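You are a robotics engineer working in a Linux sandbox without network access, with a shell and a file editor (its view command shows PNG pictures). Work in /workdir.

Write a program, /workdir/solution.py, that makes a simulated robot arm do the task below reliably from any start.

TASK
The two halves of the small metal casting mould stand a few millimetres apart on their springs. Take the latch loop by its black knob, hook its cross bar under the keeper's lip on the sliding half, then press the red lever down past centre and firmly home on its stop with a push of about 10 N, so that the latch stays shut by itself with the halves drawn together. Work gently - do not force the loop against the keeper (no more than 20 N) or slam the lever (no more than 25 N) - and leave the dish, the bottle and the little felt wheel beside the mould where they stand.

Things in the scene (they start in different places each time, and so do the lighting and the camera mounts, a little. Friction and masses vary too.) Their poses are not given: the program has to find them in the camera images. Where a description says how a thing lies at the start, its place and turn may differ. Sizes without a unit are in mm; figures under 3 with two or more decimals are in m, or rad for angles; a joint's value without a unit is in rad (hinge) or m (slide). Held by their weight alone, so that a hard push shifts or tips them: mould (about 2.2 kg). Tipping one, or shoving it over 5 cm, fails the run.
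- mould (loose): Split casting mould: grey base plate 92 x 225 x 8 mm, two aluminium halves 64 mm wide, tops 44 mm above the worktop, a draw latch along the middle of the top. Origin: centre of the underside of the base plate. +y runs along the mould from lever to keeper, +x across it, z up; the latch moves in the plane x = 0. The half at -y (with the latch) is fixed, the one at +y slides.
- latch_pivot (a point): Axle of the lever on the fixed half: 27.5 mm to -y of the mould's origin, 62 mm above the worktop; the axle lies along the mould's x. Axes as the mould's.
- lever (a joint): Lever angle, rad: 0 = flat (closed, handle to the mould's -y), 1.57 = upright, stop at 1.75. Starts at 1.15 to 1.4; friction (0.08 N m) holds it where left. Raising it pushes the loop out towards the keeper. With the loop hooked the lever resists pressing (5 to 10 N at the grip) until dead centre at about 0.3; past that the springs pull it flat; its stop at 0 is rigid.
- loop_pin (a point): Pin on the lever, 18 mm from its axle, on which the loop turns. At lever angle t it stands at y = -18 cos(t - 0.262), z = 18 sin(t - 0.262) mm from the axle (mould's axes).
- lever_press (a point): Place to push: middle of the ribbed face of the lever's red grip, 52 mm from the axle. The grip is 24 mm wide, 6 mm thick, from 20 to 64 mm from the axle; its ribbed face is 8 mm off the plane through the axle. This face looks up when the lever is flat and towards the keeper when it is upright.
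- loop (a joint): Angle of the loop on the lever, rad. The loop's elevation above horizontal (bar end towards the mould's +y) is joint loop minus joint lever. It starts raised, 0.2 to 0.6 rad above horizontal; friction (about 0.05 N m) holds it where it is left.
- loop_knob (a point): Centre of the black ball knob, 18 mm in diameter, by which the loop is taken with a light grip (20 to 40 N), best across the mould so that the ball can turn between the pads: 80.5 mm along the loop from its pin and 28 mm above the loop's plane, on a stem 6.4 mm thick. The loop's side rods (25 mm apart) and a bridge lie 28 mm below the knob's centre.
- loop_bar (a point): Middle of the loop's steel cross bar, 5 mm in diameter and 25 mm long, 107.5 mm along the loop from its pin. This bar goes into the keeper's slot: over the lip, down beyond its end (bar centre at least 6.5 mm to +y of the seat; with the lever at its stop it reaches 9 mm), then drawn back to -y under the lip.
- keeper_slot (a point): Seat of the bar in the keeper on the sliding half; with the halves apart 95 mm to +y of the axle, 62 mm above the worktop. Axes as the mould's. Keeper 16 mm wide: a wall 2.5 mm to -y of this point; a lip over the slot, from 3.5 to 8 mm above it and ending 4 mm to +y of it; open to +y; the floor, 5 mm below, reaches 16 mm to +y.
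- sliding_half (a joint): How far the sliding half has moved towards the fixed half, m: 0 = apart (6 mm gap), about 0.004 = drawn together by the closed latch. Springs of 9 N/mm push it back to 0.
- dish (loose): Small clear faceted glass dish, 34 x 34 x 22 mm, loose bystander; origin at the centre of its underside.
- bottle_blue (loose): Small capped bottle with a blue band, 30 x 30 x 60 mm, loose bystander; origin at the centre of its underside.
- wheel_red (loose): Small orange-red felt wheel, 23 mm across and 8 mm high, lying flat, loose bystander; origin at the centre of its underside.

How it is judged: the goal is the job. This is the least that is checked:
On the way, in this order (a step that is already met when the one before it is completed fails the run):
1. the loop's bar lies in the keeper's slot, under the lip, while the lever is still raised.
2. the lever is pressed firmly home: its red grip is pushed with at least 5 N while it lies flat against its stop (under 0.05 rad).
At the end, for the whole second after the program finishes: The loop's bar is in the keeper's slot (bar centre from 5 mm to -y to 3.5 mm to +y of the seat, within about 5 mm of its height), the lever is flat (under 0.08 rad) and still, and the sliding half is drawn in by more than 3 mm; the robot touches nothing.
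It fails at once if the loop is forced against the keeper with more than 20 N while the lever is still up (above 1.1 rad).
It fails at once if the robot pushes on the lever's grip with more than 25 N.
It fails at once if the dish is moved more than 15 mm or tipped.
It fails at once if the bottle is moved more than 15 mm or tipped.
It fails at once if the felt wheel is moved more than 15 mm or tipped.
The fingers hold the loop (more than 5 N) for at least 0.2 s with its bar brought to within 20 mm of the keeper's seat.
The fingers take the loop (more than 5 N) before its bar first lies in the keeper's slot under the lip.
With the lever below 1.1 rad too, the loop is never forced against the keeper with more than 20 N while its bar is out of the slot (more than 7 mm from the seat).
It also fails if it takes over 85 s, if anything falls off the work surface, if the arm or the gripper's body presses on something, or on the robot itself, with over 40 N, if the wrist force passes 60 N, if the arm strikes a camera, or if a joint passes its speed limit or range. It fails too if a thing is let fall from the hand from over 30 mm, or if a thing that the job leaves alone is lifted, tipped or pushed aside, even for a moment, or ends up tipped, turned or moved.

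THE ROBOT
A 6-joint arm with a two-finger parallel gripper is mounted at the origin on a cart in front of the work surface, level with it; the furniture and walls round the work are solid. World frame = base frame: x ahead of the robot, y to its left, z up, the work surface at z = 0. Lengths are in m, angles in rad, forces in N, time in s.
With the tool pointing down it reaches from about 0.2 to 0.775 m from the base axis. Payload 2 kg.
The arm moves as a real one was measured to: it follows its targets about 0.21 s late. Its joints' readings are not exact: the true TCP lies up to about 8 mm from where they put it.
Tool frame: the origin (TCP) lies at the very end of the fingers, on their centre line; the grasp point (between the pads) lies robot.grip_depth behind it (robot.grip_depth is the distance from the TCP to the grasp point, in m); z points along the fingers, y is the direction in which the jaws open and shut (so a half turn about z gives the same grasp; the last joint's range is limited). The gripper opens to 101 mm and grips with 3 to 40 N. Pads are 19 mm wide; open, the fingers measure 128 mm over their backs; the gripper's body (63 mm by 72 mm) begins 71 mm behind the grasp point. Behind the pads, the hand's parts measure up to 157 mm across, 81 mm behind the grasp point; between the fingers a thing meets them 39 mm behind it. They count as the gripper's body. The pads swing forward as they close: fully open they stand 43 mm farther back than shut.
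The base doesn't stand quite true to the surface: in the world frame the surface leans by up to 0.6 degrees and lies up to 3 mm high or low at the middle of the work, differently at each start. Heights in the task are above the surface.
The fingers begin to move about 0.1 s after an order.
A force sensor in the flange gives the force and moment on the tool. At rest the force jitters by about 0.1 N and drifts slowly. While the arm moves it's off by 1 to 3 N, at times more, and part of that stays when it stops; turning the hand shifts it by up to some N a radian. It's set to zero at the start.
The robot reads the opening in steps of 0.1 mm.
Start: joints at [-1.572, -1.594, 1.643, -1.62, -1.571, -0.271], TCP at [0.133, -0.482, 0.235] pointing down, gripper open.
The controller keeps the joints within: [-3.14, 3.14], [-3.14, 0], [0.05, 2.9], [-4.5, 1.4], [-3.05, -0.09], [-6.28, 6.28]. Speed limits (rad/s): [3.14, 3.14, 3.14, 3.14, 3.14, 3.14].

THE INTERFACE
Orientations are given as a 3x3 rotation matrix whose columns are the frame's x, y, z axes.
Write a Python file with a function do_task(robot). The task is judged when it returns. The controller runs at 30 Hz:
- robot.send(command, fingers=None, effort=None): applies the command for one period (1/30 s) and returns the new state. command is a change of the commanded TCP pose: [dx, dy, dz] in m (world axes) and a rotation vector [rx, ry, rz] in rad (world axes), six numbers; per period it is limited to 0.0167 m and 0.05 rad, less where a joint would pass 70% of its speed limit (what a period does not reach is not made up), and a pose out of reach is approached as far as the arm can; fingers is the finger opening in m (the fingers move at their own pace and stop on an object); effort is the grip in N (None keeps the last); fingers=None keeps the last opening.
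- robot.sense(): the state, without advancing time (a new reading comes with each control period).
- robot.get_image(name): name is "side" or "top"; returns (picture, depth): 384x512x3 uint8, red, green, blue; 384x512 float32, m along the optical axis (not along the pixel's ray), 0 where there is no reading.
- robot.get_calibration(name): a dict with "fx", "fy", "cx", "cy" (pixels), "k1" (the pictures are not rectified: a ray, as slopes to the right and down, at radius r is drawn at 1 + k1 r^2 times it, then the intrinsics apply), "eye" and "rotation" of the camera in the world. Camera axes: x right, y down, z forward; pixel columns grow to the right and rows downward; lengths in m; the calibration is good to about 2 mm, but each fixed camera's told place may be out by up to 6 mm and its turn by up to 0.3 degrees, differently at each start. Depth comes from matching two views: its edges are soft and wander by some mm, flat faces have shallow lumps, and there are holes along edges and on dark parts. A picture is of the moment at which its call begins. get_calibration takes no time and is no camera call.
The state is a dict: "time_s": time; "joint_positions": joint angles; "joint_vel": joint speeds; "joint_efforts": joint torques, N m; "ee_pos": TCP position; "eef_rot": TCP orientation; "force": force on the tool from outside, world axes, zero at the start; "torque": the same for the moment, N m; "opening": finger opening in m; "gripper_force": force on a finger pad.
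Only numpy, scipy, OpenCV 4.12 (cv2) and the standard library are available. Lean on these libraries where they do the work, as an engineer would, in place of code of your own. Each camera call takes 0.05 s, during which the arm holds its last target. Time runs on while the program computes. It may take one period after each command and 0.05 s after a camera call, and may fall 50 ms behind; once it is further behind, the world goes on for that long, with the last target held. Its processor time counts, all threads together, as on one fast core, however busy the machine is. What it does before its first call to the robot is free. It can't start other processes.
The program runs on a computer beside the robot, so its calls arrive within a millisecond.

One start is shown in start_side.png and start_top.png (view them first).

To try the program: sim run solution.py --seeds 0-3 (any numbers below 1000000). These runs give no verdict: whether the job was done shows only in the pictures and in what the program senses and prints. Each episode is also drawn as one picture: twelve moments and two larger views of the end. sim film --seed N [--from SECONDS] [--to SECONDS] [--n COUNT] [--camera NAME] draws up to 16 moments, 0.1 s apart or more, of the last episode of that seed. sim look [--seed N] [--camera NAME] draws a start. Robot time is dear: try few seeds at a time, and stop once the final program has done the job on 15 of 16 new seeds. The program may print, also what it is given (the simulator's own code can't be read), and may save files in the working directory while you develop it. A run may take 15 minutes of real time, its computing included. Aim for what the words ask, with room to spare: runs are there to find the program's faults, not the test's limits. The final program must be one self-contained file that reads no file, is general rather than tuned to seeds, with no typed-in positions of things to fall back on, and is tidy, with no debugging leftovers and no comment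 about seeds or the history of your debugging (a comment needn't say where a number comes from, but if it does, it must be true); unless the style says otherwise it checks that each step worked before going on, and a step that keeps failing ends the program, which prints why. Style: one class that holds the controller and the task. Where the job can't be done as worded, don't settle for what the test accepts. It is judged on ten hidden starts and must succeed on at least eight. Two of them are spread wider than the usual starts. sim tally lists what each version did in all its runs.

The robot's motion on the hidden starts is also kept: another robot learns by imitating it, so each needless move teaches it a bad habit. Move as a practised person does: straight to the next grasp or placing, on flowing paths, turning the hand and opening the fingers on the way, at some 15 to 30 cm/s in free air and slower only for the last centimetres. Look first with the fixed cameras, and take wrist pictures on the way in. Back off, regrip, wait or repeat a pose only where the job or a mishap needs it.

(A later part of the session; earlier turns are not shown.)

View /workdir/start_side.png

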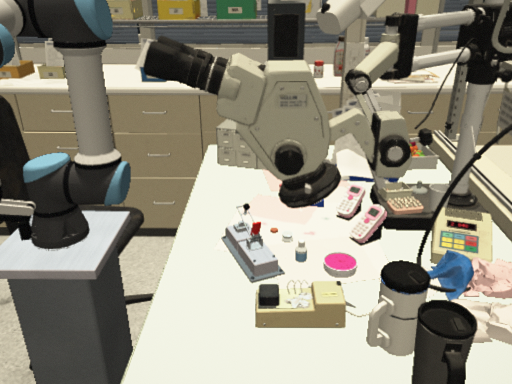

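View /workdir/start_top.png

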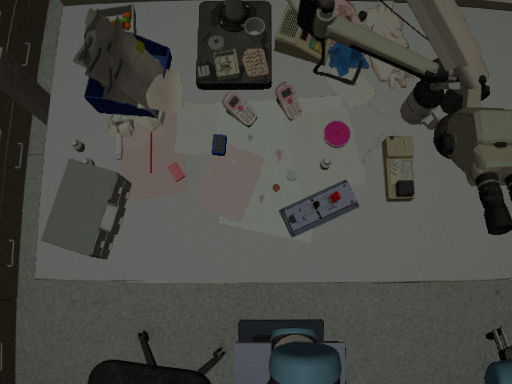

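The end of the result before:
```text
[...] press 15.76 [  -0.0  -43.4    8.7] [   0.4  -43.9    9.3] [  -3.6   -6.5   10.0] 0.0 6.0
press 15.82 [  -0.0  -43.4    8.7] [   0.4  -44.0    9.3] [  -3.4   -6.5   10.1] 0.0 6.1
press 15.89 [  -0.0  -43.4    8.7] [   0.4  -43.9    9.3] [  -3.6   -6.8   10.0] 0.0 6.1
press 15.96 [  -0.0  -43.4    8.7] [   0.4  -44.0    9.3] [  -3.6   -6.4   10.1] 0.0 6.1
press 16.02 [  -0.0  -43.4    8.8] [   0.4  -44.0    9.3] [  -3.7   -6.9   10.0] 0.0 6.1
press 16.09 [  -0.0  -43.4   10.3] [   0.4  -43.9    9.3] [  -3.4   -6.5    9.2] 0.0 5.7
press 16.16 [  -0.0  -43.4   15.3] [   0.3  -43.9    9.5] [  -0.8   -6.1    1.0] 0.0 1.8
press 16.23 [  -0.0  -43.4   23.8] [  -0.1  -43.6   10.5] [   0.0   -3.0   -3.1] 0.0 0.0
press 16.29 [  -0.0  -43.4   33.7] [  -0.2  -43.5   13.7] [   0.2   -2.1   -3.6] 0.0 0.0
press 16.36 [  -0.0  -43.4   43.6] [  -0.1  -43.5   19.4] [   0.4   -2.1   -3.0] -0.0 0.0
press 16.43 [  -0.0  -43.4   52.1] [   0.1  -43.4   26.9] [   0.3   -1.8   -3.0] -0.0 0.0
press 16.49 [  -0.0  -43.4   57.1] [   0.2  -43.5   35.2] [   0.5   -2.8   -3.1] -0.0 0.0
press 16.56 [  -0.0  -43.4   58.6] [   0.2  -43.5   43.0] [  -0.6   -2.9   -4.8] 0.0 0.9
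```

View /workdir/pics/film_10_2.png

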